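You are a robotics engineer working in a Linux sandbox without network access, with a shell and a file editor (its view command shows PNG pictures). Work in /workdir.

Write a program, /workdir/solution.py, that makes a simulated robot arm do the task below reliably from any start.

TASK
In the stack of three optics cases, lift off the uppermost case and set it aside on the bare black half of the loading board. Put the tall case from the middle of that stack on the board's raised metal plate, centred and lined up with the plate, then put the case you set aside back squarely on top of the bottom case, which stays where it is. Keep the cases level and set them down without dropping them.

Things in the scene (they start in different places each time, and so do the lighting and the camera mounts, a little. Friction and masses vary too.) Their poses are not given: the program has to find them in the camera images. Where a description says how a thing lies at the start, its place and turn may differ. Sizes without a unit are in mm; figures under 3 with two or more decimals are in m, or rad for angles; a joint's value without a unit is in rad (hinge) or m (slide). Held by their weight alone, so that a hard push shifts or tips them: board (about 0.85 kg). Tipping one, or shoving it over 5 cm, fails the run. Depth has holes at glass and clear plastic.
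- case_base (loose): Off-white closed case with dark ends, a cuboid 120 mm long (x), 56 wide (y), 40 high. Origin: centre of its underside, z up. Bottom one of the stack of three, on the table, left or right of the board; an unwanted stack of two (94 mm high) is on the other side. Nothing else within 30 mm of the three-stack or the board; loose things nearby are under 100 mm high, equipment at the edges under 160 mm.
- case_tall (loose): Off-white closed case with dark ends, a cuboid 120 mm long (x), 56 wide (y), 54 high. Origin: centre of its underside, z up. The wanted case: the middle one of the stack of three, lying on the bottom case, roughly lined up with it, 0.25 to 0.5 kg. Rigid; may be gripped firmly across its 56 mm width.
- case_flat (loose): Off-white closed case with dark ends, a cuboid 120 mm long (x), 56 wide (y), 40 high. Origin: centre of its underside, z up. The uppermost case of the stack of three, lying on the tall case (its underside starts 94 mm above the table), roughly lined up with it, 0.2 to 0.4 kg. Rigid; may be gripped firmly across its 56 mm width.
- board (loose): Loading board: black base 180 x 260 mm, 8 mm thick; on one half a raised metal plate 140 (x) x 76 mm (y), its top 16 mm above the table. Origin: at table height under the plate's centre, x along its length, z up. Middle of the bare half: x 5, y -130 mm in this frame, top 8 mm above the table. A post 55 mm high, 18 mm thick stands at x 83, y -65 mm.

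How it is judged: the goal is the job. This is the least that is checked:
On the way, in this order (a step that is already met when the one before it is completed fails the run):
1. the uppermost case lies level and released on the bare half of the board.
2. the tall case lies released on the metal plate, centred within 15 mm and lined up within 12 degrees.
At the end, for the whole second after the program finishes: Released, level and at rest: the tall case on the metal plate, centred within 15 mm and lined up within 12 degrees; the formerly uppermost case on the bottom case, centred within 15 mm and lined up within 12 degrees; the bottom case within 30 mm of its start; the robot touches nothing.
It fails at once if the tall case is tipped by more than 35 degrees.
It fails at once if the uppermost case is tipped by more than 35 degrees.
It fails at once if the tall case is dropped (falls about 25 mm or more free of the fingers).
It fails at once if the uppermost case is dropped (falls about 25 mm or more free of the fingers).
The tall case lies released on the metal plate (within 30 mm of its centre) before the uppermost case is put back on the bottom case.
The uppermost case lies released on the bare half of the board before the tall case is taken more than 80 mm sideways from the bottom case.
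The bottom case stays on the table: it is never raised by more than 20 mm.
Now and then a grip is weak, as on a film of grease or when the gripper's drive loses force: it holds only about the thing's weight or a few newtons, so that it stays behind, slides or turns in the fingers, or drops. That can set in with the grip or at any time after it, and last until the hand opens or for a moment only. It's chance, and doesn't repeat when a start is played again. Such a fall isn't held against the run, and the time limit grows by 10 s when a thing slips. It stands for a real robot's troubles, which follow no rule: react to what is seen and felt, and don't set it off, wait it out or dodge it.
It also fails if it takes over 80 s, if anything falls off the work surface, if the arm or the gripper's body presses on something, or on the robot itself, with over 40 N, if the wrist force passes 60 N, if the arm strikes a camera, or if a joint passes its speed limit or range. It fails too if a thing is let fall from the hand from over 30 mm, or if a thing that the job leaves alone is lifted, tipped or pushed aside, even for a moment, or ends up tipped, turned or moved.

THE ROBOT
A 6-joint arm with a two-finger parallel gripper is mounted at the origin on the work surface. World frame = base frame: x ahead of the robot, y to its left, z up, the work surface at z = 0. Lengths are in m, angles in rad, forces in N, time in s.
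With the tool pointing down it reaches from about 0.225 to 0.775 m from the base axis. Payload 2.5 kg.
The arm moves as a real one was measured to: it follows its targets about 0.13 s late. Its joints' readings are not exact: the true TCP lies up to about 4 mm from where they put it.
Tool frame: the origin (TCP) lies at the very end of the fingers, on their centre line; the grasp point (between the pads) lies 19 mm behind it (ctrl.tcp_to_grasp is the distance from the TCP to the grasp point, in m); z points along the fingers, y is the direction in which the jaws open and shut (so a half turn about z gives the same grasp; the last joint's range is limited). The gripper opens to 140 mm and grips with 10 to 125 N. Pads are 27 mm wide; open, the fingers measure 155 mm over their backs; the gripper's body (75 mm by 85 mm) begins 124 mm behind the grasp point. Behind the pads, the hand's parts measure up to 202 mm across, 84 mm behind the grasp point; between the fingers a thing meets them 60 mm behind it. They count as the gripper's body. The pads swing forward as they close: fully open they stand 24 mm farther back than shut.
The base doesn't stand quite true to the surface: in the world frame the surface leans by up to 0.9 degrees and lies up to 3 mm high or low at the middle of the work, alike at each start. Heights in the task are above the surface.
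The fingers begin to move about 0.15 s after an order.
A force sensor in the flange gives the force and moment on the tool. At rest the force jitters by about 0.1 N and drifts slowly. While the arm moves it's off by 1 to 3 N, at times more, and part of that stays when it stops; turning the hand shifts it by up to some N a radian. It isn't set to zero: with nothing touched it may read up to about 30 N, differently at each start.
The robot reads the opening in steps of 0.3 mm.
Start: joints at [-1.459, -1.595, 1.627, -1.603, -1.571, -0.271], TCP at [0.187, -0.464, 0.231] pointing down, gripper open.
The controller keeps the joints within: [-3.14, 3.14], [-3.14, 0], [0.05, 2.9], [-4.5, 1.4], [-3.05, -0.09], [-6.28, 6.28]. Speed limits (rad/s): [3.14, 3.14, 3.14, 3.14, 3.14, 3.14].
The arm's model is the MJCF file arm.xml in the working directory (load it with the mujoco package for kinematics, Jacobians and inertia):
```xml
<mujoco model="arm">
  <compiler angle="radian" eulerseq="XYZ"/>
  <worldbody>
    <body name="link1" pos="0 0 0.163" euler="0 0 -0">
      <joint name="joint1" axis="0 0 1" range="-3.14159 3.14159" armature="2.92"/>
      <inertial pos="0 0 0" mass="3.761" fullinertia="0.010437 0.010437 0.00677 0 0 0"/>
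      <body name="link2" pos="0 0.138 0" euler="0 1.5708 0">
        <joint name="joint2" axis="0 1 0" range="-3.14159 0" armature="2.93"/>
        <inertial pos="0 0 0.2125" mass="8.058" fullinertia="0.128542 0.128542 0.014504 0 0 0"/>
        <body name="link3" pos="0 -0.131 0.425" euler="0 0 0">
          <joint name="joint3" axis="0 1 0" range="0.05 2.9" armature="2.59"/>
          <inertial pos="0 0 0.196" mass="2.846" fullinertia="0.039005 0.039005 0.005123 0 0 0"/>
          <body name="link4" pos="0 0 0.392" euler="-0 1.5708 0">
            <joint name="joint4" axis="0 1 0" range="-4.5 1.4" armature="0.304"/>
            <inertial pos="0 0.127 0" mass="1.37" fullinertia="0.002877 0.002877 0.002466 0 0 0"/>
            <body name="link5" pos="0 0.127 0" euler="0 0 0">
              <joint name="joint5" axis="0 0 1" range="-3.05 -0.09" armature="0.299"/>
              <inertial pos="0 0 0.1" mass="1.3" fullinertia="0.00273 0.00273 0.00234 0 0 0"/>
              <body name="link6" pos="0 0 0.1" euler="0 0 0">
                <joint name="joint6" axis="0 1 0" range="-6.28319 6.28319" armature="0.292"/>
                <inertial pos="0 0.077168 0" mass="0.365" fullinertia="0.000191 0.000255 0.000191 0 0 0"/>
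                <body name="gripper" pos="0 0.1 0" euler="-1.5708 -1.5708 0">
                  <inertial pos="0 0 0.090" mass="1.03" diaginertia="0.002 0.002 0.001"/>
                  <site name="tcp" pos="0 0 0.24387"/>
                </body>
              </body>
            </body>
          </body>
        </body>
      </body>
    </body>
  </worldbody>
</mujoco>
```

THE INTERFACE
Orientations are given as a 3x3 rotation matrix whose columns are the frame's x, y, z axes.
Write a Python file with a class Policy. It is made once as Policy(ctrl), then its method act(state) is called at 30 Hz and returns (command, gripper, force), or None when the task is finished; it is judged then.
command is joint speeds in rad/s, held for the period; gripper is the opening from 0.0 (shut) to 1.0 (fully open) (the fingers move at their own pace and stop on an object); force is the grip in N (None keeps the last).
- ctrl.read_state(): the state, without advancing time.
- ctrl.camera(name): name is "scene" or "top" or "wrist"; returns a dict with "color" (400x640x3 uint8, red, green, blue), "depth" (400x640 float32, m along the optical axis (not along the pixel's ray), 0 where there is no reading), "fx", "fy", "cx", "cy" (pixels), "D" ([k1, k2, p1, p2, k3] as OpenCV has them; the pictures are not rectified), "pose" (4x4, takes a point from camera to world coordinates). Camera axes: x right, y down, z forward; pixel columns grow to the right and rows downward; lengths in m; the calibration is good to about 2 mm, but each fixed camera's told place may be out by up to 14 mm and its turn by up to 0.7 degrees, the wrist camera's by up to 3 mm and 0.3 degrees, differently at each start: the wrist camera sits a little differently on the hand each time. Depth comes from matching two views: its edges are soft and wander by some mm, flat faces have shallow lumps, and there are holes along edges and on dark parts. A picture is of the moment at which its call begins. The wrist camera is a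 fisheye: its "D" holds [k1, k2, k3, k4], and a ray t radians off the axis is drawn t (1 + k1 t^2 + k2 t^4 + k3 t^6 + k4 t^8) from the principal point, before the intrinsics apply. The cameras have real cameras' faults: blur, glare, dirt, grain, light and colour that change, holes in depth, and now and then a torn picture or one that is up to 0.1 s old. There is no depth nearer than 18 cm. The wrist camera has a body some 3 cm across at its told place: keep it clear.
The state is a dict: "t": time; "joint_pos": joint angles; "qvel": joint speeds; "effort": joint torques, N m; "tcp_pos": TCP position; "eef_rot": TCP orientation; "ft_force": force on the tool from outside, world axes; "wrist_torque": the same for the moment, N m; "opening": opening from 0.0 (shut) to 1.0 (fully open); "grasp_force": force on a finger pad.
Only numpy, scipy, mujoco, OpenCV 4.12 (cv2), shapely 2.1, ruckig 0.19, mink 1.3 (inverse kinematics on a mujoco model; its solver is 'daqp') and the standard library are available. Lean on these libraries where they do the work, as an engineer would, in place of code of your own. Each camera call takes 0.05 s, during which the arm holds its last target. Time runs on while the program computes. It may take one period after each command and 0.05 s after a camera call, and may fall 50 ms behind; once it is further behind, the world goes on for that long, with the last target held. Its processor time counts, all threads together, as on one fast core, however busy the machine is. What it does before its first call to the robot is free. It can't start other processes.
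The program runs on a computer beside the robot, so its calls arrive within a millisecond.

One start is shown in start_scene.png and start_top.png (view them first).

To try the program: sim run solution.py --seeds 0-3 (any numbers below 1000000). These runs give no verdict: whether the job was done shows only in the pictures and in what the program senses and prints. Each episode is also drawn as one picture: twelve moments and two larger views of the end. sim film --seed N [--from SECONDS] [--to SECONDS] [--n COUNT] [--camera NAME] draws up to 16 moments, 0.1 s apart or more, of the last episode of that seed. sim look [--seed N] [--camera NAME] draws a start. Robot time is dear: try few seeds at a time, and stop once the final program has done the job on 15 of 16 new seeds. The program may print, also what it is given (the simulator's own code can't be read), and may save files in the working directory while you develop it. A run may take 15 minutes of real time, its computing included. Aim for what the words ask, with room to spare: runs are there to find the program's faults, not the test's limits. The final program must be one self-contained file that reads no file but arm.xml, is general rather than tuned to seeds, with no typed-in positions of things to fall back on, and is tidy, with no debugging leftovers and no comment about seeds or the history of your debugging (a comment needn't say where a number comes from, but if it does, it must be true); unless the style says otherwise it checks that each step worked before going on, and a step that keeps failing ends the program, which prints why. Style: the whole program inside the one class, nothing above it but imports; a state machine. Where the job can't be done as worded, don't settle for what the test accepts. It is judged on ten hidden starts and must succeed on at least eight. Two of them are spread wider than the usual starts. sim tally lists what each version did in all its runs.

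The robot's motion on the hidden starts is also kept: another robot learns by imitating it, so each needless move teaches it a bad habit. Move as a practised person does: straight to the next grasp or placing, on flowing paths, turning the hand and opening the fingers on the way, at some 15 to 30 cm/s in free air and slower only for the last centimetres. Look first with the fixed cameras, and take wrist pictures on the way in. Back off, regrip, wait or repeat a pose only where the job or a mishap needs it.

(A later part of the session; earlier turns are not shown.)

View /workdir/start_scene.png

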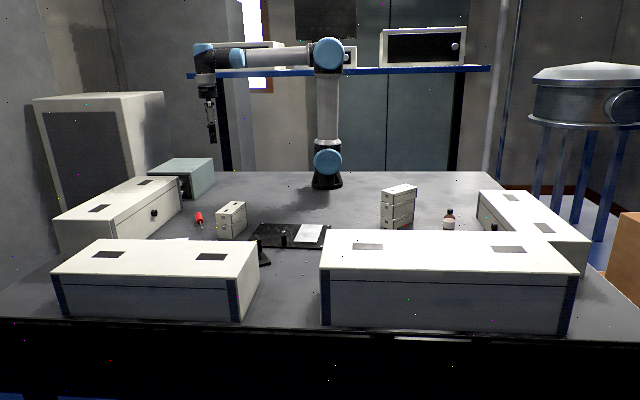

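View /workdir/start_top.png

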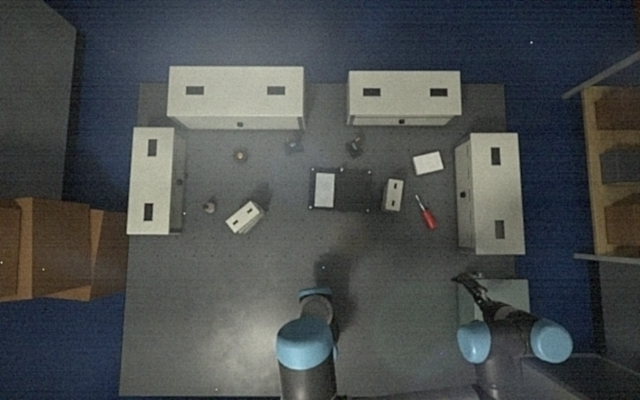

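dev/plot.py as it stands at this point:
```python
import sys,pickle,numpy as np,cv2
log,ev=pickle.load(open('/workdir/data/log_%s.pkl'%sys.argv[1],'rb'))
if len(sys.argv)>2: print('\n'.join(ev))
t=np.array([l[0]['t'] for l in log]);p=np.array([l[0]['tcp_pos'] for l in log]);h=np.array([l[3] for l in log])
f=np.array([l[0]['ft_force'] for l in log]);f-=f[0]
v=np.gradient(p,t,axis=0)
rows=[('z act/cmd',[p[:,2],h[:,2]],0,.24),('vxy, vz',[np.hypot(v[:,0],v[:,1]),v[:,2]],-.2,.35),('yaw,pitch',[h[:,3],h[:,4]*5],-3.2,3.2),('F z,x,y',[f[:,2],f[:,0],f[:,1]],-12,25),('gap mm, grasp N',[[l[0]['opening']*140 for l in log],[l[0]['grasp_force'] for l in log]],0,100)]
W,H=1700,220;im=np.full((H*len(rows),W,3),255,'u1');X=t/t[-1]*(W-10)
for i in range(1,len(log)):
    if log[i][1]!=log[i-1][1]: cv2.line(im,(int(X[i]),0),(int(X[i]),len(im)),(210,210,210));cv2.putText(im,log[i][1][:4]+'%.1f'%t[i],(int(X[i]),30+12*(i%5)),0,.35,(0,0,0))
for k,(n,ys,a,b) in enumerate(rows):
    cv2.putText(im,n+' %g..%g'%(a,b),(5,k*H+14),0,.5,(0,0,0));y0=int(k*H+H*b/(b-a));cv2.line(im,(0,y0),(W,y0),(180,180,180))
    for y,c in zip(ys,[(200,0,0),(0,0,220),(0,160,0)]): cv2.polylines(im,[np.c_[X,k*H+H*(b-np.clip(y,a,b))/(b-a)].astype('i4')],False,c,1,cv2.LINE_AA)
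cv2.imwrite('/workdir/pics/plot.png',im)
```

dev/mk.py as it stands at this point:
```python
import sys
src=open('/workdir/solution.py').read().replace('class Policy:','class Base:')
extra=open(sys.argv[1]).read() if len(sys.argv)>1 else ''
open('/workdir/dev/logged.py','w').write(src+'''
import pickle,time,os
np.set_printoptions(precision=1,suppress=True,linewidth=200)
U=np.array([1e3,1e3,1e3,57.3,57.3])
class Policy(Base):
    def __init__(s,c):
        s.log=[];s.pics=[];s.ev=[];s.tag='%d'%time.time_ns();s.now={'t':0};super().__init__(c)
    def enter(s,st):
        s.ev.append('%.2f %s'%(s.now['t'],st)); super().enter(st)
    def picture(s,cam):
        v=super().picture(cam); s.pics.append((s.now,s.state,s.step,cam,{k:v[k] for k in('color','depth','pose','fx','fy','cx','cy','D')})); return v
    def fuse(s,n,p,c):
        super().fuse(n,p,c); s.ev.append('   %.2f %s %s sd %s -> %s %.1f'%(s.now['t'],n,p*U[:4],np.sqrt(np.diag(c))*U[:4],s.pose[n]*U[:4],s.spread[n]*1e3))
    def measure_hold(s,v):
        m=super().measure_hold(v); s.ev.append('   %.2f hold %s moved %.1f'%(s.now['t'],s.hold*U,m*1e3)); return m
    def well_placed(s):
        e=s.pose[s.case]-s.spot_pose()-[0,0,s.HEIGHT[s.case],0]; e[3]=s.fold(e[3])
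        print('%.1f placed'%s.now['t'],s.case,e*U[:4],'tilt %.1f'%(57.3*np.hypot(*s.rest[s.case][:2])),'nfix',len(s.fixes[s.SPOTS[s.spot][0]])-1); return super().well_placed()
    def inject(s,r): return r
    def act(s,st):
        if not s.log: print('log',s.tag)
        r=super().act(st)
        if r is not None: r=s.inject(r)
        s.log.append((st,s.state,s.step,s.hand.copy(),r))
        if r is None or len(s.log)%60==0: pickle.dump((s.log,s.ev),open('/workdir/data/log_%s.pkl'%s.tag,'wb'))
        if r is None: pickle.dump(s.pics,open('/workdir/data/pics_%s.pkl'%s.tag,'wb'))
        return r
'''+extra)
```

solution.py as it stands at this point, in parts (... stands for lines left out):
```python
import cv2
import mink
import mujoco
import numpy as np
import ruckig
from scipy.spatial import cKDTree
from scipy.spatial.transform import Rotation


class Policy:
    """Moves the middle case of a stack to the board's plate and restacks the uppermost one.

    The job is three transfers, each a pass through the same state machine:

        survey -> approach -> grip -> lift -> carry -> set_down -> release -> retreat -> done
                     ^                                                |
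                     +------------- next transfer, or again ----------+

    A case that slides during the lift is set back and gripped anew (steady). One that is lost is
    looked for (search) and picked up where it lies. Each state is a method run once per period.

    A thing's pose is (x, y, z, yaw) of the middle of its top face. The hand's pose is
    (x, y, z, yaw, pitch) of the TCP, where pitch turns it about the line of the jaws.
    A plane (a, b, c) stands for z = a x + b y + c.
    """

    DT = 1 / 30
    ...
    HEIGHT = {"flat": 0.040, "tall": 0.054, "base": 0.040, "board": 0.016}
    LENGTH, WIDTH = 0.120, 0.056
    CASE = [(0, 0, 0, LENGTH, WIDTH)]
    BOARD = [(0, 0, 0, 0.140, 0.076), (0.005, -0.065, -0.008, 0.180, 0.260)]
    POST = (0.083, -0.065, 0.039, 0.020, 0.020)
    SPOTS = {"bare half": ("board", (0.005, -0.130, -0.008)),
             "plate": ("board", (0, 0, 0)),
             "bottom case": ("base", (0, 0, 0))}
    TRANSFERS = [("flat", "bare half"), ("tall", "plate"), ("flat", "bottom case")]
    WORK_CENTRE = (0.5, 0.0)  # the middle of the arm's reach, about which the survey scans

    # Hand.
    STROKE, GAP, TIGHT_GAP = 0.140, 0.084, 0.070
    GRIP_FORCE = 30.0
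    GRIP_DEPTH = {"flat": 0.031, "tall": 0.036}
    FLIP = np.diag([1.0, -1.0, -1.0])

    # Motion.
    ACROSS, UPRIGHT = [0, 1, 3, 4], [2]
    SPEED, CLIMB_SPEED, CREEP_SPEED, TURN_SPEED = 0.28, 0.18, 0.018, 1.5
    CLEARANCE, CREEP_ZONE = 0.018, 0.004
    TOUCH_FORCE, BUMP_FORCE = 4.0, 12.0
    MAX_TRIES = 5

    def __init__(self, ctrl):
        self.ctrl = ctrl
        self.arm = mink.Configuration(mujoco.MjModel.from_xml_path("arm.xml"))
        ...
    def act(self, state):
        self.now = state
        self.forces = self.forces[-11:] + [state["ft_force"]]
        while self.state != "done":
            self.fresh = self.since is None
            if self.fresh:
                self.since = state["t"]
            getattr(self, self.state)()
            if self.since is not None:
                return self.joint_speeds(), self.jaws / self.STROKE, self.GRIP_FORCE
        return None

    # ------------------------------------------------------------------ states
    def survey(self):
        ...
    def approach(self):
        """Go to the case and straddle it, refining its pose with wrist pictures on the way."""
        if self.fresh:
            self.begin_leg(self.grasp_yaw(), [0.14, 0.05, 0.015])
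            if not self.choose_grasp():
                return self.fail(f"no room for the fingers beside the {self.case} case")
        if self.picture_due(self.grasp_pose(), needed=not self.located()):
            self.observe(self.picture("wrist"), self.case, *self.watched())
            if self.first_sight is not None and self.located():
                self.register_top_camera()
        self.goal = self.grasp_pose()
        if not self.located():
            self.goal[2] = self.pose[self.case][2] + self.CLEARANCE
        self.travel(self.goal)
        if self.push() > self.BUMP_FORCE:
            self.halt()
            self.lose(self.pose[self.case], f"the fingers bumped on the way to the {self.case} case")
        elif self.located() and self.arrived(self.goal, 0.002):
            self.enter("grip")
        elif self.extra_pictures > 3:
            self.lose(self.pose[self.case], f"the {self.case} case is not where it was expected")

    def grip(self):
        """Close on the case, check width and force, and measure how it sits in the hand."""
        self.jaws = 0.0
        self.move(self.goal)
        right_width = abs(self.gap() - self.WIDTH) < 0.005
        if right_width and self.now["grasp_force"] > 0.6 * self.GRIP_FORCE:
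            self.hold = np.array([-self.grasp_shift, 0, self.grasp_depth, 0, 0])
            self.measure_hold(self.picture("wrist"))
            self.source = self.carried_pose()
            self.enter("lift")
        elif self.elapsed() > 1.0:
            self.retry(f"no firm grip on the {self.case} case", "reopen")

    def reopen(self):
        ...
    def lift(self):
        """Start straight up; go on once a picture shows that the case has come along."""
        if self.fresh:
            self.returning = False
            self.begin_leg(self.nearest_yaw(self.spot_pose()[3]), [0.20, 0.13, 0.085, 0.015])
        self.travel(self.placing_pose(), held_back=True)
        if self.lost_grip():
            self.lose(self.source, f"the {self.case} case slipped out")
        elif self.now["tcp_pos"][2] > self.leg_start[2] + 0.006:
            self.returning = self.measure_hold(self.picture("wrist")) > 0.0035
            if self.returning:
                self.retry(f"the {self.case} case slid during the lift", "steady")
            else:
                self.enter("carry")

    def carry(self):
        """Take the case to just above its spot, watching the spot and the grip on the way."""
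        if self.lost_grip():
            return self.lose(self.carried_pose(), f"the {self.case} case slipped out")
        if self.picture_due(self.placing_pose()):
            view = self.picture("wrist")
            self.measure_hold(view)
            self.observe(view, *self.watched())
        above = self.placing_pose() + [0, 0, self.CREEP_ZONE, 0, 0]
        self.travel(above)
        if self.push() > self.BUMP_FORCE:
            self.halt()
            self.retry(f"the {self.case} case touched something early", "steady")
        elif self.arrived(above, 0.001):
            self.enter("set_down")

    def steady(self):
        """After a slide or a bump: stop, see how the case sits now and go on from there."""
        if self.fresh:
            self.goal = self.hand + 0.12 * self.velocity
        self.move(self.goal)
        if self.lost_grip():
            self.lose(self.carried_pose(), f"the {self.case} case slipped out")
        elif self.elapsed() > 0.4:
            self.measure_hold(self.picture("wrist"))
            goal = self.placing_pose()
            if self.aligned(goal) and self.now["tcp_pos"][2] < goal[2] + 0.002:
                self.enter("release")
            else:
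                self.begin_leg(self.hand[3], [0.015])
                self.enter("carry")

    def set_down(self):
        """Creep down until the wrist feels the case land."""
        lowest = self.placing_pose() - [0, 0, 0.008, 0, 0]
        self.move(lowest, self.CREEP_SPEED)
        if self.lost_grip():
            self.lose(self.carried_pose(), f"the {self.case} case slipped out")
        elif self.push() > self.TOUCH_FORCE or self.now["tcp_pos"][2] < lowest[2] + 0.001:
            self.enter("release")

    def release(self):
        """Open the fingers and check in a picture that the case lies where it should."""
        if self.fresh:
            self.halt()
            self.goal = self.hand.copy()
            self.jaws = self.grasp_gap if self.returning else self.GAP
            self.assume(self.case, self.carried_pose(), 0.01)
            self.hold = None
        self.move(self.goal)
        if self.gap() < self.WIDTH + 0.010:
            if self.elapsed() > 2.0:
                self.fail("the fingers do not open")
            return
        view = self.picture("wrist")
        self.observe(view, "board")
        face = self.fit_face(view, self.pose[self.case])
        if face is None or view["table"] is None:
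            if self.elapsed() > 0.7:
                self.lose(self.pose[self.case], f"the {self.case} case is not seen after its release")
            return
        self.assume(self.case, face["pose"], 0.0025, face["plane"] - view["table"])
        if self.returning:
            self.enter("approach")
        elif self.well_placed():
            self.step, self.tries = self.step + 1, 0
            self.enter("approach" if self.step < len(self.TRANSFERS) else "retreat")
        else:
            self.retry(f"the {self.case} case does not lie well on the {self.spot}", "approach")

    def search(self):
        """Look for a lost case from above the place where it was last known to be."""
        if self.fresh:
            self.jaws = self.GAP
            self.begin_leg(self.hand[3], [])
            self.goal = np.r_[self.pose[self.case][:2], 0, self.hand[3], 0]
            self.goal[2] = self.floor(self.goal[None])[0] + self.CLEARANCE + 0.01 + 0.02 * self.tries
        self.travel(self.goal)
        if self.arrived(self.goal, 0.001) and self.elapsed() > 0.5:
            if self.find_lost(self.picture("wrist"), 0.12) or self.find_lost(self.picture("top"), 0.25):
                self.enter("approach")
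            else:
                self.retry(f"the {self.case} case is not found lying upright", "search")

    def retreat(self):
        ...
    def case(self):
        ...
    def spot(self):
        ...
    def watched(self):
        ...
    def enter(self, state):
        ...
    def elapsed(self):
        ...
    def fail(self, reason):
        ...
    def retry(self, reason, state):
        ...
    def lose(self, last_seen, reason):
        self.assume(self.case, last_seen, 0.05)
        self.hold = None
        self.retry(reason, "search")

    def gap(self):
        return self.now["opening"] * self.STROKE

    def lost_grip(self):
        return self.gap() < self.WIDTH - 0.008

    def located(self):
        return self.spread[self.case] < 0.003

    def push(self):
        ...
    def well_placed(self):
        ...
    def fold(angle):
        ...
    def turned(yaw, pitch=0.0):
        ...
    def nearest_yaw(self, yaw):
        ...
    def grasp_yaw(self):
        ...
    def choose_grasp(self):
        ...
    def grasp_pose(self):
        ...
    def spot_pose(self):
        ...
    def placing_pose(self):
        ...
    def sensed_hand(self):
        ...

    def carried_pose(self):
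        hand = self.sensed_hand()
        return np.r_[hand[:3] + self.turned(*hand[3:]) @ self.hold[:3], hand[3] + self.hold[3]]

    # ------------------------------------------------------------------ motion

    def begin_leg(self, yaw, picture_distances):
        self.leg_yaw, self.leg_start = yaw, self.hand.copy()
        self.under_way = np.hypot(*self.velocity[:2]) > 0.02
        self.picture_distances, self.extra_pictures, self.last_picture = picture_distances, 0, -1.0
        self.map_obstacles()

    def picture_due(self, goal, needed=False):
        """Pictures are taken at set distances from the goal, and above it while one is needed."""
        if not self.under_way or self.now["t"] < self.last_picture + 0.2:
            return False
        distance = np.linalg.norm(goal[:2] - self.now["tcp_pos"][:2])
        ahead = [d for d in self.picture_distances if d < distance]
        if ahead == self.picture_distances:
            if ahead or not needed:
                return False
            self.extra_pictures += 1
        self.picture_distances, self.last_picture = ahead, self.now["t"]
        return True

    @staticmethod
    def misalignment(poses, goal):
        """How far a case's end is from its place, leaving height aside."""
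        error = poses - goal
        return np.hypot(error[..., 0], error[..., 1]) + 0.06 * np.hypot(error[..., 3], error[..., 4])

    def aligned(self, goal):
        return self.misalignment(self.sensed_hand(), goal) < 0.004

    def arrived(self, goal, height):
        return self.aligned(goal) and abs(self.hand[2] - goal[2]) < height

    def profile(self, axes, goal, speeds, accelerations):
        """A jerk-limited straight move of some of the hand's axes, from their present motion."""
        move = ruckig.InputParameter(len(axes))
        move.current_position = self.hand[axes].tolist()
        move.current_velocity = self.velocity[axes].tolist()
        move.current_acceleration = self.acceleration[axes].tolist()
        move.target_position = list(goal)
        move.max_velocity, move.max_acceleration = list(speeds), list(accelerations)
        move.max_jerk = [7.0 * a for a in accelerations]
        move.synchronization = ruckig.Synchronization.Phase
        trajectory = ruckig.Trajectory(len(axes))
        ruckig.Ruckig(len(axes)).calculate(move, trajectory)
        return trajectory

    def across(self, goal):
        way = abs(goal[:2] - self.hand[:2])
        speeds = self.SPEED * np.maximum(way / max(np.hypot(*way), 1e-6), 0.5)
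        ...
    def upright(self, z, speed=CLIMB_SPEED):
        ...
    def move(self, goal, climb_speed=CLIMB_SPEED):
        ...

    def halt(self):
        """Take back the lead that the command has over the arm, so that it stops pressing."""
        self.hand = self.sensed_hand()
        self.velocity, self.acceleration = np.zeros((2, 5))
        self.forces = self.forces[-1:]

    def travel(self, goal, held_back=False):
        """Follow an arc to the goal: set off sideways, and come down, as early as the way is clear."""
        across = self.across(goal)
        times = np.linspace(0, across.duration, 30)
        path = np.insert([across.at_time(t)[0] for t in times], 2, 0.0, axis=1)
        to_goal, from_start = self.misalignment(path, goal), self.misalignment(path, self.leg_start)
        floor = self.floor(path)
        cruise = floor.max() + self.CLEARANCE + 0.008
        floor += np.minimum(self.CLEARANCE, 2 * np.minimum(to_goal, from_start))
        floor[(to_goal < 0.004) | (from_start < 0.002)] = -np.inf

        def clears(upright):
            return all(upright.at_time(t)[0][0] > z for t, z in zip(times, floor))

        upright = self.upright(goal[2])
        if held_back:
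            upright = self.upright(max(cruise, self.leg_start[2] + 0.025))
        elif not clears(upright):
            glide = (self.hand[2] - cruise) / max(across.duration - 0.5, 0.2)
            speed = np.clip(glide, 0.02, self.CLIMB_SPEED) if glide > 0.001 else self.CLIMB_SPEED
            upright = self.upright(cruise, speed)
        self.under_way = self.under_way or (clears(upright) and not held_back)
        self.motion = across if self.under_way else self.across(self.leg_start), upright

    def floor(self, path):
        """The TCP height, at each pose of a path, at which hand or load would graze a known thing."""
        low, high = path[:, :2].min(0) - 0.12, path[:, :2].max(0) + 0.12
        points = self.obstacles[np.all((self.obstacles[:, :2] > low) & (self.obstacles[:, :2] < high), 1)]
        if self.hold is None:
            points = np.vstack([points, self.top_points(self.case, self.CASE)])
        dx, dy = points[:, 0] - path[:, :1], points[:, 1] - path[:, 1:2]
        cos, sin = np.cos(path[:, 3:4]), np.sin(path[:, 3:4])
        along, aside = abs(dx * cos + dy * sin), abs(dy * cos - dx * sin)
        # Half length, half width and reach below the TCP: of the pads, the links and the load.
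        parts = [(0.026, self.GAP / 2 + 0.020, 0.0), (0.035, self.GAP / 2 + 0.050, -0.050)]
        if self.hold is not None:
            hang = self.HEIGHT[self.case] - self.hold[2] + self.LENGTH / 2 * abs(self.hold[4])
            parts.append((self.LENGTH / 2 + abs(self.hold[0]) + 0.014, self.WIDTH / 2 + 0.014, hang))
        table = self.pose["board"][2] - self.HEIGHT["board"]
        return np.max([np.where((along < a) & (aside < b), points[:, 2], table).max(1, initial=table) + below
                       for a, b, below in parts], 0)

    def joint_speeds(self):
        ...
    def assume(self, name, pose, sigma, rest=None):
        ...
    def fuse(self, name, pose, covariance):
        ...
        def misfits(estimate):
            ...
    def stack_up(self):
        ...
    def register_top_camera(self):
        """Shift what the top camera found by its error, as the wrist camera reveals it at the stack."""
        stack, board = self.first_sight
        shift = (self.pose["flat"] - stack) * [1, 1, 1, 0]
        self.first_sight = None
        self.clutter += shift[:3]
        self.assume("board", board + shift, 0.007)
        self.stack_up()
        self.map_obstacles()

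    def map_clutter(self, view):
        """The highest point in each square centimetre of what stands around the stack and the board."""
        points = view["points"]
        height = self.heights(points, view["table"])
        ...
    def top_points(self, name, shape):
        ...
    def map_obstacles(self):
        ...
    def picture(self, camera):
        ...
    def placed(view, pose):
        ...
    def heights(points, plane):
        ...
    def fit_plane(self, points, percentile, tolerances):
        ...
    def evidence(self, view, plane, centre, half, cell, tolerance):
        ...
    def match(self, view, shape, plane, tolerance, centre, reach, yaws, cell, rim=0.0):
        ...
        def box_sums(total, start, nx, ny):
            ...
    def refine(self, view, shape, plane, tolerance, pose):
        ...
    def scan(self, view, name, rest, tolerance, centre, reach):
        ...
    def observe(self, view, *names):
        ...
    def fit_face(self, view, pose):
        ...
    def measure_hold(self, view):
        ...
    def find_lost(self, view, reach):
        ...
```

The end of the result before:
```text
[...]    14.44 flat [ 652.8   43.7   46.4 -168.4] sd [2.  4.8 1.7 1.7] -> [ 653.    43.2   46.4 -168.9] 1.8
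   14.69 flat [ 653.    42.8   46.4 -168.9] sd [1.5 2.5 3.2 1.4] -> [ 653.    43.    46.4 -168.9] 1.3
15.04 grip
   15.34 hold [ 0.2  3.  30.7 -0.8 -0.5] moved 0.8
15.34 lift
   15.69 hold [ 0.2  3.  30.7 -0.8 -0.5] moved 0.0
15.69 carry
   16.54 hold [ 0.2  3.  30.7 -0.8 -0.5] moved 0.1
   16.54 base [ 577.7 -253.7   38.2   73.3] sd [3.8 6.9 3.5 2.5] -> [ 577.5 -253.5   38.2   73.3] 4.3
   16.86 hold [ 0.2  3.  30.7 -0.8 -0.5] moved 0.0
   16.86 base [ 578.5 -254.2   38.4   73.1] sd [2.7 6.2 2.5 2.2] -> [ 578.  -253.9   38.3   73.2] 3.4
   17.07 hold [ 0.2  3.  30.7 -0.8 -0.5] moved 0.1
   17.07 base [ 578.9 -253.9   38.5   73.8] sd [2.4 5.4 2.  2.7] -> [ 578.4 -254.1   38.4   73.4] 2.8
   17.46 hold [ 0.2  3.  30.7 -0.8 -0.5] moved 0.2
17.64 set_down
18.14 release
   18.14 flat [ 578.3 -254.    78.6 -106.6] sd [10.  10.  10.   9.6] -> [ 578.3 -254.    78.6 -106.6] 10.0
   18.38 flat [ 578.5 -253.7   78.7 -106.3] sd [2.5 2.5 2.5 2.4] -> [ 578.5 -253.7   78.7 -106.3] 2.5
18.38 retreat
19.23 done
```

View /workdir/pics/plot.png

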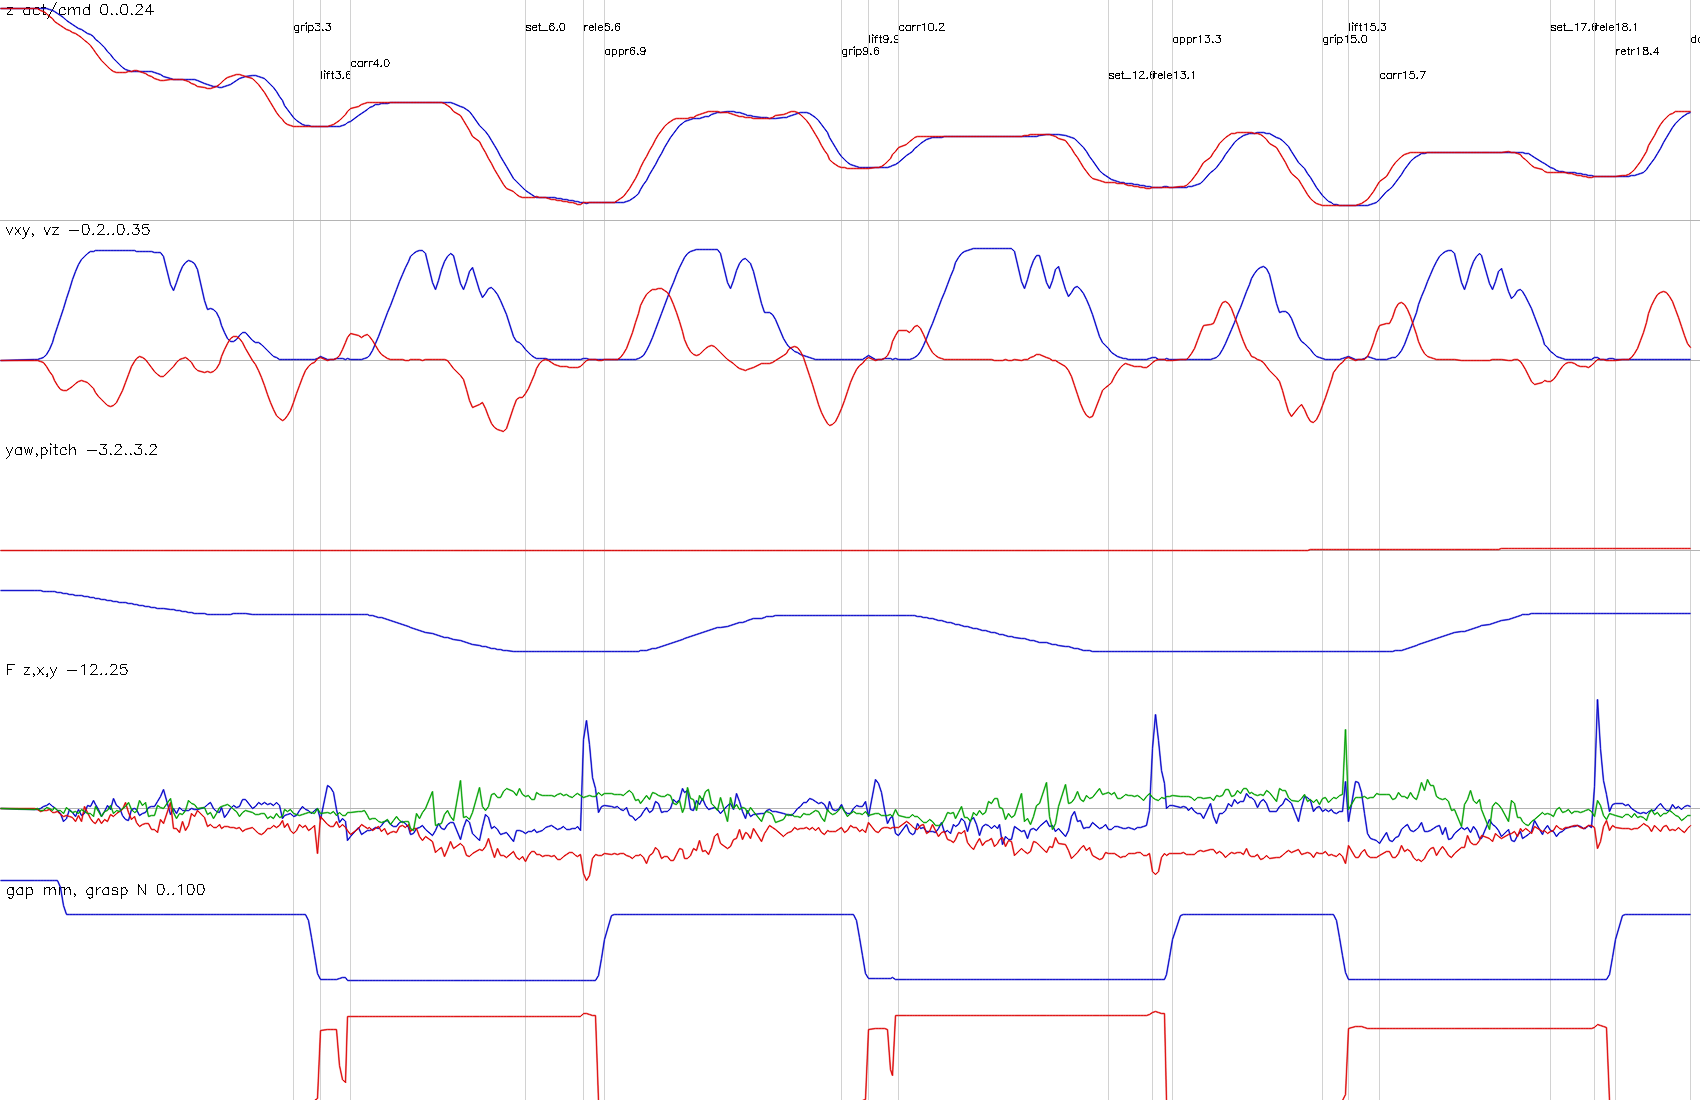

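```bash
cd /workdir; cat > dev/tr.py <<'E'
import sys,pickle,numpy as np
np.set_printoptions(precision=2,suppress=True,linewidth=200)
log,ev=pickle.load(open('/workdir/data/log_%s.pkl'%sys.argv[1],'rb'))
a,b=map(float,sys.argv[2:4])
for st,s,k,h,r in log:
    if a<=st['t']<=b: print('%.2f %-9s'%(st['t'],s),st['tcp_pos']*1e3,'zc %.1f gap %.1f gf %.1f'%(h[2]*1e3,st['opening']*140,st['grasp_force']),st['ft_force']-log[0][0]['ft_force'],st['wrist_torque']-log[0][0]['wrist_torque'])
print('\n'.join(e for e in ev if a<=float(e.split()[0])<=b))
E
python dev/tr.py 1799220583351363939 3.5 4.3; python dev/tr.py 1799220583351363939 15.2 15.8;python dev/plot.py 1799220583351113058 v | grep -v sd
```

View /workdir/pics/plot.png

```text
3.51 grip      [ 576.48 -254.02  102.66] zc 101.7 gap 81.5 gf 0.0 [-3.62 -0.57 -0.29] [-0.03 -0.06  0.13]
3.54 grip      [ 576.5  -254.03  102.23] zc 101.7 gap 73.9 gf 0.0 [-3.35 -0.69 -0.79] [-0.03 -0.07  0.14]
3.58 grip      [ 576.53 -254.05  102.01] zc 101.7 gap 65.7 gf 0.0 [-2.78 -0.79 -0.26] [-0.02 -0.07  0.13]
3.61 grip      [ 576.37 -254.04  101.87] zc 101.7 gap 57.4 gf 0.6 [-7.59  0.02 -0.01] [0.06 0.86 0.12]
3.64 lift      [ 576.78 -254.21  102.23] zc 101.8 gap 54.8 gf 31.6 [-1.36 -0.78 -1.87] [ 0.01 -0.32  0.13]
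3.73 lift      [ 576.79 -254.2   102.14] zc 102.0 gap 54.8 gf 32.2 [-2.71 -0.58  3.89] [0.1  0.05 0.13]
3.76 lift      [ 576.78 -254.2   102.14] zc 102.7 gap 54.8 gf 32.2 [-2.99 -0.81  3.59] [0.1  0.04 0.13]
3.79 lift      [ 576.76 -254.19  102.15] zc 104.0 gap 54.8 gf 32.2 [-3.01 -0.49  2.66] [0.03 0.06 0.12]
3.83 lift      [ 576.69 -254.15  102.2 ] zc 106.0 gap 54.8 gf 32.0 [-2.21 -1.14 -0.22] [-0.12 -0.26  0.14]
3.86 lift      [ 576.59 -254.09  102.41] zc 108.7 gap 55.4 gf 15.8 [-3.25 -0.67 -2.38] [-0.08 -0.06  0.13]
3.89 lift      [ 576.48 -254.02  102.98] zc 111.7 gap 55.8 gf 9.5 [-2.7  -1.18 -1.71] [-0.07 -0.2   0.14]
3.92 lift      [ 576.45 -253.99  104.16] zc 115.0 gap 55.8 gf 8.0 [-3.12 -1.11 -2.16] [-0.07 -0.2   0.14]
3.96 lift      [ 576.4  -253.95  105.89] zc 118.3 gap 54.4 gf 37.8 [-3.65 -0.68 -5.37] [-0.03 -0.1   0.13]
3.99 carry     [ 576.29 -253.88  107.99] zc 121.4 gap 54.4 gf 37.8 [-4.27 -0.7  -4.74] [-0.01 -0.05  0.13]
4.08 carry     [ 576.48 -254.    114.27] zc 124.0 gap 54.4 gf 37.8 [-3.26 -0.42 -3.09] [-0.04 -0.11  0.14]
4.11 carry     [ 576.5  -254.    116.18] zc 126.0 gap 54.4 gf 37.8 [-2.59 -0.53 -4.36] [-0.02 -0.08  0.13]
4.14 carry     [ 576.43 -253.88  118.09] zc 127.3 gap 54.4 gf 37.8 [-2.99 -0.35 -3.94] [-0.01 -0.04  0.14]
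4.17 carry     [ 576.44 -253.74  120.2 ] zc 128.0 gap 54.4 gf 37.8 [-3.29 -1.1  -3.73] [-0.05 -0.04  0.13]
4.21 carry     [ 576.56 -253.52  122.31] zc 128.2 gap 54.4 gf 37.8 [-3.13 -1.79 -3.59] [-0.08 -0.03  0.14]
4.24 carry     [ 576.83 -253.02  124.14] zc 128.2 gap 54.4 gf 37.8 [-3.6  -1.59 -3.43] [-0.13 -0.    0.13]
4.28 carry     [ 577.32 -252.1   125.55] zc 128.2 gap 54.4 gf 37.8 [-3.28 -1.59 -3.23] [-0.16  0.01  0.14]
   3.64 hold [ 0.3  1.5 30.8 -0.6  0.2] moved 0.5
3.64 lift
   3.99 hold [ 0.3  1.5 30.8 -0.6  0.2] moved 1.9
3.99 carry
15.21 grip      [652.77  42.99  16.47] zc 15.4 gap 81.5 gf 0.0 [-7.98  1.62 -0.74] [-0.13 -0.09  0.22]
15.24 grip      [652.82  42.97  15.99] zc 15.4 gap 73.9 gf 0.0 [-7.47  2.19 -0.48] [-0.13 -0.11  0.23]
15.28 grip      [652.86  42.97  15.72] zc 15.4 gap 65.7 gf 0.0 [-7.98  2.43 -0.48] [-0.13 -0.11  0.23]
15.31 grip      [652.9   43.14  15.59] zc 15.4 gap 57.8 gf 2.7 [-9.26 13.31  4.58] [2.81 0.36 0.22]
15.34 lift      [653.23  42.97  15.93] zc 15.5 gap 54.8 gf 32.7 [-6.2  -0.13 -2.08] [-0.65 -0.34  0.24]
15.43 lift      [653.22  42.96  15.85] zc 15.7 gap 54.8 gf 33.3 [-8.17  1.83  4.49] [-0.    0.22  0.24]
15.46 lift      [653.21  42.96  15.85] zc 16.4 gap 54.8 gf 33.3 [-8.28  1.83  4.45] [-0.01  0.2   0.24]
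15.49 lift      [653.21  42.96  15.87] zc 17.6 gap 54.8 gf 33.2 [-7.46  1.89  2.65] [-0.04 -0.05  0.24]
15.53 lift      [653.15  42.96  15.93] zc 19.7 gap 54.8 gf 32.9 [-6.84  2.1  -0.83] [-0.09 -0.33  0.22]
15.56 lift      [652.92  42.98  16.03] zc 22.7 gap 54.8 gf 32.7 [-7.8   1.75 -4.2 ] [-0.12 -0.08  0.23]
15.59 lift      [652.64  43.01  16.49] zc 26.6 gap 54.8 gf 32.6 [-8.14  1.95 -4.98] [-0.12 -0.07  0.24]
15.62 lift      [652.49  43.02  17.61] zc 31.2 gap 54.8 gf 32.6 [-8.29  1.92 -5.23] [-0.11 -0.09  0.23]
15.66 lift      [652.43  43.03  19.49] zc 36.3 gap 54.8 gf 32.6 [-8.21  2.58 -5.33] [-0.11 -0.09  0.23]
15.69 carry     [652.39  43.03  22.15] zc 41.7 gap 54.8 gf 32.6 [-7.88  2.35 -5.91] [-0.12 -0.09  0.23]
15.78 carry     [652.78  42.99  30.69] zc 47.3 gap 54.8 gf 32.7 [-7.18  2.39 -3.94] [-0.13 -0.2   0.23]
   15.34 hold [ 0.2  3.  30.7 -0.8 -0.5] moved 0.8
15.34 lift
   15.69 hold [ 0.2  3.  30.7 -0.8 -0.5] moved 0.0
15.69 carry
0.00 survey
0.00 approach
2.58 grip
   2.88 hold [-1.7  0.4 29.8 -0.8  0.4] moved 1.7
2.88 lift
   3.23 hold [-1.7  0.4 29.8 -0.8  0.4] moved 0.2
3.23 carry
   3.88 hold [-1.7  0.4 29.8 -0.8  0.4] moved 0.1
   4.19 hold [-1.7  0.4 29.8 -0.8  0.4] moved 1.2
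   4.41 hold [-1.6  0.7 25.  -1.   1. ] moved 5.3
   4.79 hold [-1.6  0.7 25.  -1.   1. ] moved 0.1
4.97 set_down
5.74 release
5.97 approach
8.38 grip
   8.68 hold [ 0.   0.7 35.8 -1.   0.4] moved 0.6
8.68 lift
   9.03 hold [ 0.   0.7 35.8 -1.   0.4] moved 0.1
9.03 carry
   10.18 hold [ 0.   0.7 35.8 -1.   0.4] moved 0.0
   10.46 hold [ 0.   0.7 35.8 -1.   0.4] moved 0.0
   10.68 hold [ 0.   0.7 35.8 -1.   0.4] moved 0.1
   11.06 hold [ 0.   0.7 35.8 -1.   0.4] moved 0.1
11.24 set_down
```

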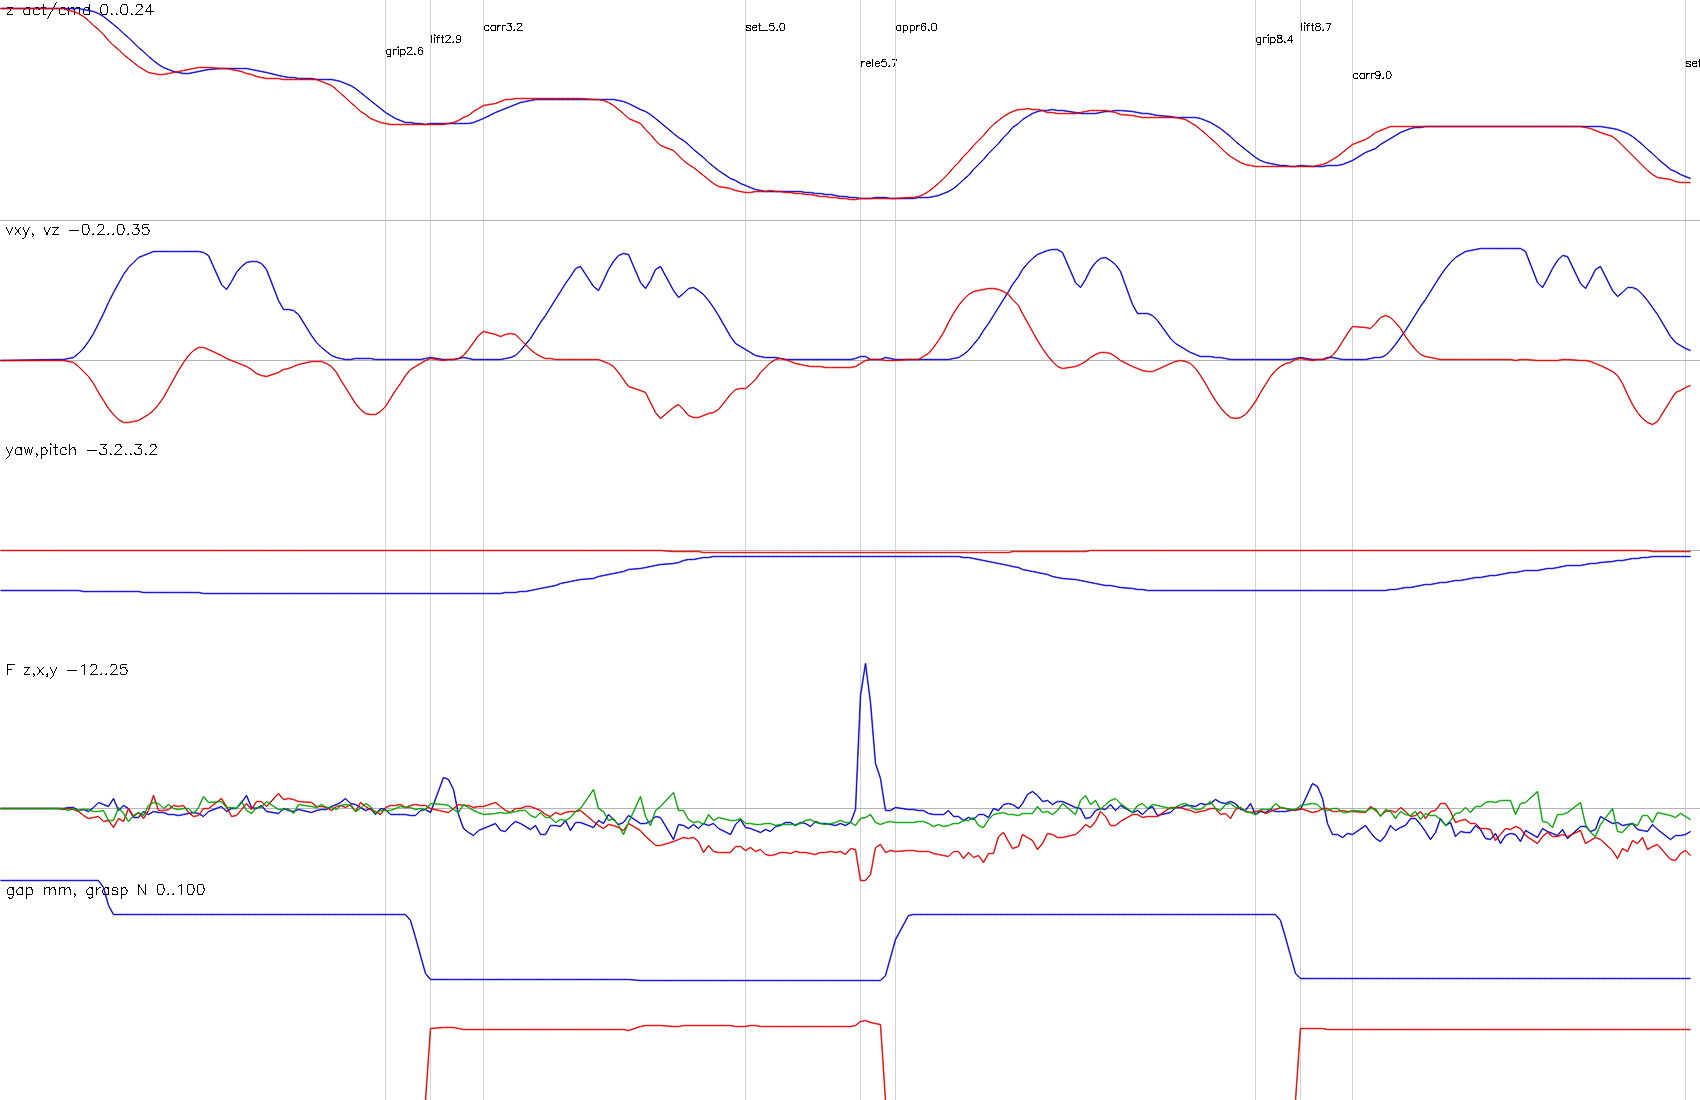

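```bash
cd /workdir; cat > dev/ed.py <<'E'
def edit(*pairs):
    s=open('/workdir/solution.py').read()
    for a,b in zip(pairs[::2],pairs[1::2]):
        assert s.count(a)==1,(s.count(a),a)
        s=s.replace(a,b)
    open('/workdir/solution.py','w').write(s)
E
cat > /tmp/e1.py <<'E'
import sys; sys.path.insert(0,'/workdir/dev')
from ed import edit
edit(
'''        survey -> approach -> grip -> lift -> carry -> set_down -> release -> retreat -> done
                     ^                                                |
                     +------------- next transfer, or again ----------+

    A case that slides during the lift is set back and gripped anew (steady). One that is lost is
    looked for (search) and picked up where it lies. Each state is a method run once per period.
''','''      survey -> approach -> grip -> lift -> carry -> set_down -> steady -> release -> retreat
                   ^                                                          |
                   +------------------ next transfer, or again ---------------+

    A case that slides during the lift is set back and gripped anew. One that is lost is looked
    for (search) and picked up where it lies. Each state is a method run once per period.
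''',
'GRIP_FORCE = 30.0','GRIP_FORCE = 25.0  # ample for the load, yet the pads slide before the wrist is overloaded',
'0.28, 0.18, 0.018, 1.5','0.28, 0.18, 0.015, 1.5',
'0.018, 0.004','0.018, 0.003',
'''            self.begin_leg(self.grasp_yaw(), [0.14, 0.05, 0.015])
''','''            self.begin_leg(self.grasp_yaw())
            self.plan_pictures(self.pose[self.case], [0.06] if self.located() else [0.26, 0.14, 0.06])
''',
'''        if not self.located():
            self.goal[2] = self.pose[self.case][2] + self.CLEARANCE
        self.travel(self.goal)
''','''        self.travel(self.goal, may_land=self.located())
''',
'''        right_width = abs(self.gap() - self.WIDTH) < 0.005
        if right_width and self.now["grasp_force"] > 0.6 * self.GRIP_FORCE:
''','''        if abs(self.gap() - self.WIDTH) < 0.005 and self.squeezing():
''',
'''            self.returning = False
            self.begin_leg(self.nearest_yaw(self.spot_pose()[3]), [0.20, 0.13, 0.085, 0.015])
        self.travel(self.placing_pose(), held_back=True)
''','''            self.returning = False
            self.begin_leg(self.nearest_yaw(self.spot_pose()[3]))
        self.travel(self.placing_pose(), may_land=False, may_start=False)
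''',
'''> 0.0035
            if self.returning:
                self.retry(f"the {self.case} case slid during the lift", "steady")
''','''> 0.0035 or not self.squeezing()
            if self.returning:
                self.retry(f"the grip on the {self.case} case is weak", "steady")
''',
'''        if self.lost_grip():
            return self.lose(self.carried_pose(), f"the {self.case} case slipped out")
        if self.picture_due(self.placing_pose()):
''','''        if self.fresh:
            self.landed = False
            well_known = self.spread[self.SPOTS[self.spot][0]] < 0.0025
            self.plan_pictures(self.placing_pose(), [0.035] if well_known else [0.17, 0.10, 0.035])
        if self.lost_grip():
            return self.lose(self.carried_pose(), f"the {self.case} case slipped out")
        if self.picture_due(self.placing_pose()):
''',
'''    def steady(self):
        """After a slide or a bump: stop, see how the case sits now and go on from there."""
        if self.fresh:
            self.goal = self.hand + 0.12 * self.velocity
        self.move(self.goal)
        if self.lost_grip():
            self.lose(self.carried_pose(), f"the {self.case} case slipped out")
        elif self.elapsed() > 0.4:
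            self.measure_hold(self.picture("wrist"))
            goal = self.placing_pose()
            if self.aligned(goal) and self.now["tcp_pos"][2] < goal[2] + 0.002:
                self.enter("release")
            else:
                self.begin_leg(self.hand[3], [0.015])
                self.enter("carry")

''','',
'''< lowest[2] + 0.001:
            self.enter("release")
''','''< lowest[2] + 0.001:
            self.halt()
            self.landed = True
            self.enter("steady")

    def steady(self):
        """Stop and see how the case sits in the hand; let go only if it is level and down."""
        if self.fresh:
            self.goal = self.hand + 0.12 * self.velocity
        self.move(self.goal)
        if self.lost_grip():
            self.lose(self.carried_pose(), f"the {self.case} case slipped out")
        elif self.elapsed() > (0.0 if self.landed else 0.4):
            self.measure_hold(self.picture("wrist"))
            goal = self.placing_pose()
            slack = 0.006 if self.landed else 0.002
            if self.aligned(goal, 0.006) and self.now["tcp_pos"][2] < goal[2] + slack:
                return self.enter("release")
            self.begin_leg(self.hand[3])
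            if self.landed:
                self.retry(f"the {self.case} case has not come down level", "carry")
            else:
                self.enter("carry")
''',
'''            self.halt()
            self.goal = self.hand.copy()
            self.jaws''','''            self.jaws''',
'''            self.returning = False
            self.begin_leg''','''            self.returning = self.landed = False
            self.begin_leg''',
'self.begin_leg(self.hand[3], [])','self.begin_leg(self.hand[3])',
'''        self.assume(self.case, last_seen, 0.05)
''','''        """The case is to be looked for, and it may have knocked the supports out of place."""
        self.assume(self.case, last_seen, 0.02)
        for support in ("board", "base"):
            self.assume(support, self.pose[support], max(self.spread[support], 0.006))
''',
'''    def lost_grip(self):''','''    def squeezing(self):
        return self.now["grasp_force"] > 0.6 * self.GRIP_FORCE

    def lost_grip(self):''',
'self.spread[self.case] < 0.003\n','self.spread[self.case] < 0.004\n',
'''    def begin_leg(self, yaw, picture_distances):''','''    def begin_leg(self, yaw):''',
'''        self.picture_distances, self.extra_pictures, self.last_picture = picture_distances, 0, -1.0
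        self.map_obstacles()
''','''        self.map_obstacles()

    def plan_pictures(self, goal, distances):
        way = np.linalg.norm(goal[:2] - self.hand[:2])
        self.picture_distances = [d for d in distances if d < way - 0.02]
        self.extra_pictures, self.last_picture = 0, -1.0
''',
'''        if not self.under_way or self.now["t"] < self.last_picture + 0.2:''','''        if self.now["t"] < self.last_picture + 0.2:''',
'''            if ahead or not needed:''','''            if distance > 0.02 or not needed:''',
'''    def aligned(self, goal):
        return self.misalignment(self.sensed_hand(), goal) < 0.004''','''    def aligned(self, goal, tolerance=0.004):
        return self.misalignment(self.sensed_hand(), goal) < tolerance''',
'''        move.current_position = self.hand[axes].tolist()
        move.current_velocity = self.velocity[axes].tolist()
        move.current_acceleration = self.acceleration[axes].tolist()
        move.target_position = list(goal)
''','''        # Rounded, as ruckig cannot synchronise moves that are mere round-off.
        move.current_position = self.hand[axes].round(8).tolist()
        move.current_velocity = self.velocity[axes].round(7).tolist()
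        move.current_acceleration = self.acceleration[axes].round(6).tolist()
        move.target_position = np.round(goal, 8).tolist()
''',
'''        ruckig.Ruckig(len(axes)).calculate(move, trajectory)
''','''        try:
            ruckig.Ruckig(len(axes)).calculate(move, trajectory)
        except ruckig.RuckigError:
            move.synchronization = ruckig.Synchronization.No
            ruckig.Ruckig(len(axes)).calculate(move, trajectory)
''',
'def travel(self, goal, held_back=False):','def travel(self, goal, may_land=True, may_start=True):',
'''        floor[(to_goal < 0.004) | (from_start < 0.002)] = -np.inf
''','''        floor[(from_start < 0.002) | ((to_goal < 0.004) & may_land)] = -np.inf
''',
'''        if held_back:
            upright = self.upright(max(cruise, self.leg_start[2] + 0.025))
        elif not clears(upright):
            glide = (self.hand[2] - cruise) / max(across.duration - 0.5, 0.2)
            speed = np.clip(glide, 0.02, self.CLIMB_SPEED) if glide > 0.001 else self.CLIMB_SPEED
            upright = self.upright(cruise, speed)
        self.under_way = self.under_way or (clears(upright) and not held_back)
''','''        if not (may_land and clears(upright)):
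            if not may_start:
                cruise = max(cruise, self.leg_start[2] + 0.025)
            elif self.under_way and self.velocity[2] < 1e-4:
                cruise = min(cruise, max(self.hand[2], floor.max()))
            excess = self.hand[2] - cruise
            glide = np.clip(excess / max(across.duration - 0.2, 0.2), 0.005, self.CLIMB_SPEED)
            upright = self.upright(cruise, glide if excess > 0.002 else self.CLIMB_SPEED)
        self.under_way = self.under_way or (may_start and clears(upright))
''',
'''            points = np.vstack([points, self.top_points(self.case, self.CASE)])''',
'''            doubt = [0, 0, self.spread[self.case] / 2]
            points = np.vstack([points, self.top_points(self.case, self.CASE) + doubt])''',
)
E
python /tmp/e1.py; python dev/mk.py; sim run dev/logged.py --seeds 0,2,6,7
```

```text
seed 0: ran (18.29 s, 0.31 s of it while the program computed)
  peaks (forces smoothed over 0.04 s; joint_speed as a share of its limit): {'wrist_N': 14.33, 'joint_speed': 0.2}
  printed:
    log 1799220736058703503
    5.7 placed flat [ 0.4 -3.  -1.6  1. ] tilt 0.2 nfix 3
    11.4 placed tall [-0.4 -0.4 -0.7  0.7] tilt 0.1 nfix 6
    16.1 placed flat [ 0.1 -0.   0.2  0.6] tilt 0.2 nfix 3
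    done: the tall case is on the plate and the uppermost case on the bottom case
seed 2: ran (17.6 s, 0.28 s of it while the program computed)
  peaks (forces smoothed over 0.04 s; joint_speed as a share of its limit): {'wrist_N': 11.76, 'joint_speed': 0.18}
  printed:
    log 1799220735964153446
    5.7 placed flat [ 0.5 -1.1 -0.4  1.3] tilt 0.0 nfix 4
    10.9 placed tall [ 0.6 -1.1  0.1  1.2] tilt 0.1 nfix 8
    15.4 placed flat [0.3 0.1 0.2 0.4] tilt 0.0 nfix 4
    done: the tall case is on the plate and the uppermost case on the bottom case
seed 6: ran (20.44 s, 0.28 s of it while the program computed)
  peaks (forces smoothed over 0.04 s; joint_speed as a share of its limit): {'wrist_N': 11.31, 'joint_speed': 0.22}
  printed:
    log 1799220735987012632
    7.6 placed flat [-0.1 -1.1 -0.2  1.5] tilt 0.0 nfix 4
    13.1 placed tall [ 0.3 -1.9  0.4 -0.2] tilt 0.1 nfix 9
    18.3 placed flat [ 0.3 -0.2 -0.3 -0. ] tilt 0.3 nfix 4
    done: the tall case is on the plate and the uppermost case on the bottom case
seed 7: ran (18.28 s, 0.38 s of it while the program computed)
  peaks (forces smoothed over 0.04 s; joint_speed as a share of its limit): {'wrist_N': 14.57, 'joint_speed': 0.46}
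  printed:
    log 1799220736051061438
    6.1 placed flat [ 0.5  0.8 -0.9  1.2] tilt 0.0 nfix 3
    11.6 placed tall [ 0.5 -1.7  0.  -1.3] tilt 0.2 nfix 7
    16.1 placed flat [-0.4  1.   0.6  1.3] tilt 0.0 nfix 3
    done: the tall case is on the plate and the uppermost case on the bottom case
seed 0 drawn, picture: /workdir/pics/film_17_0.png
seed 2 drawn, picture: /workdir/pics/film_17_2.png
seed 6 drawn, picture: /workdir/pics/film_17_6.png
seed 7 drawn, picture: /workdir/pics/film_17_7.png
4 run
```

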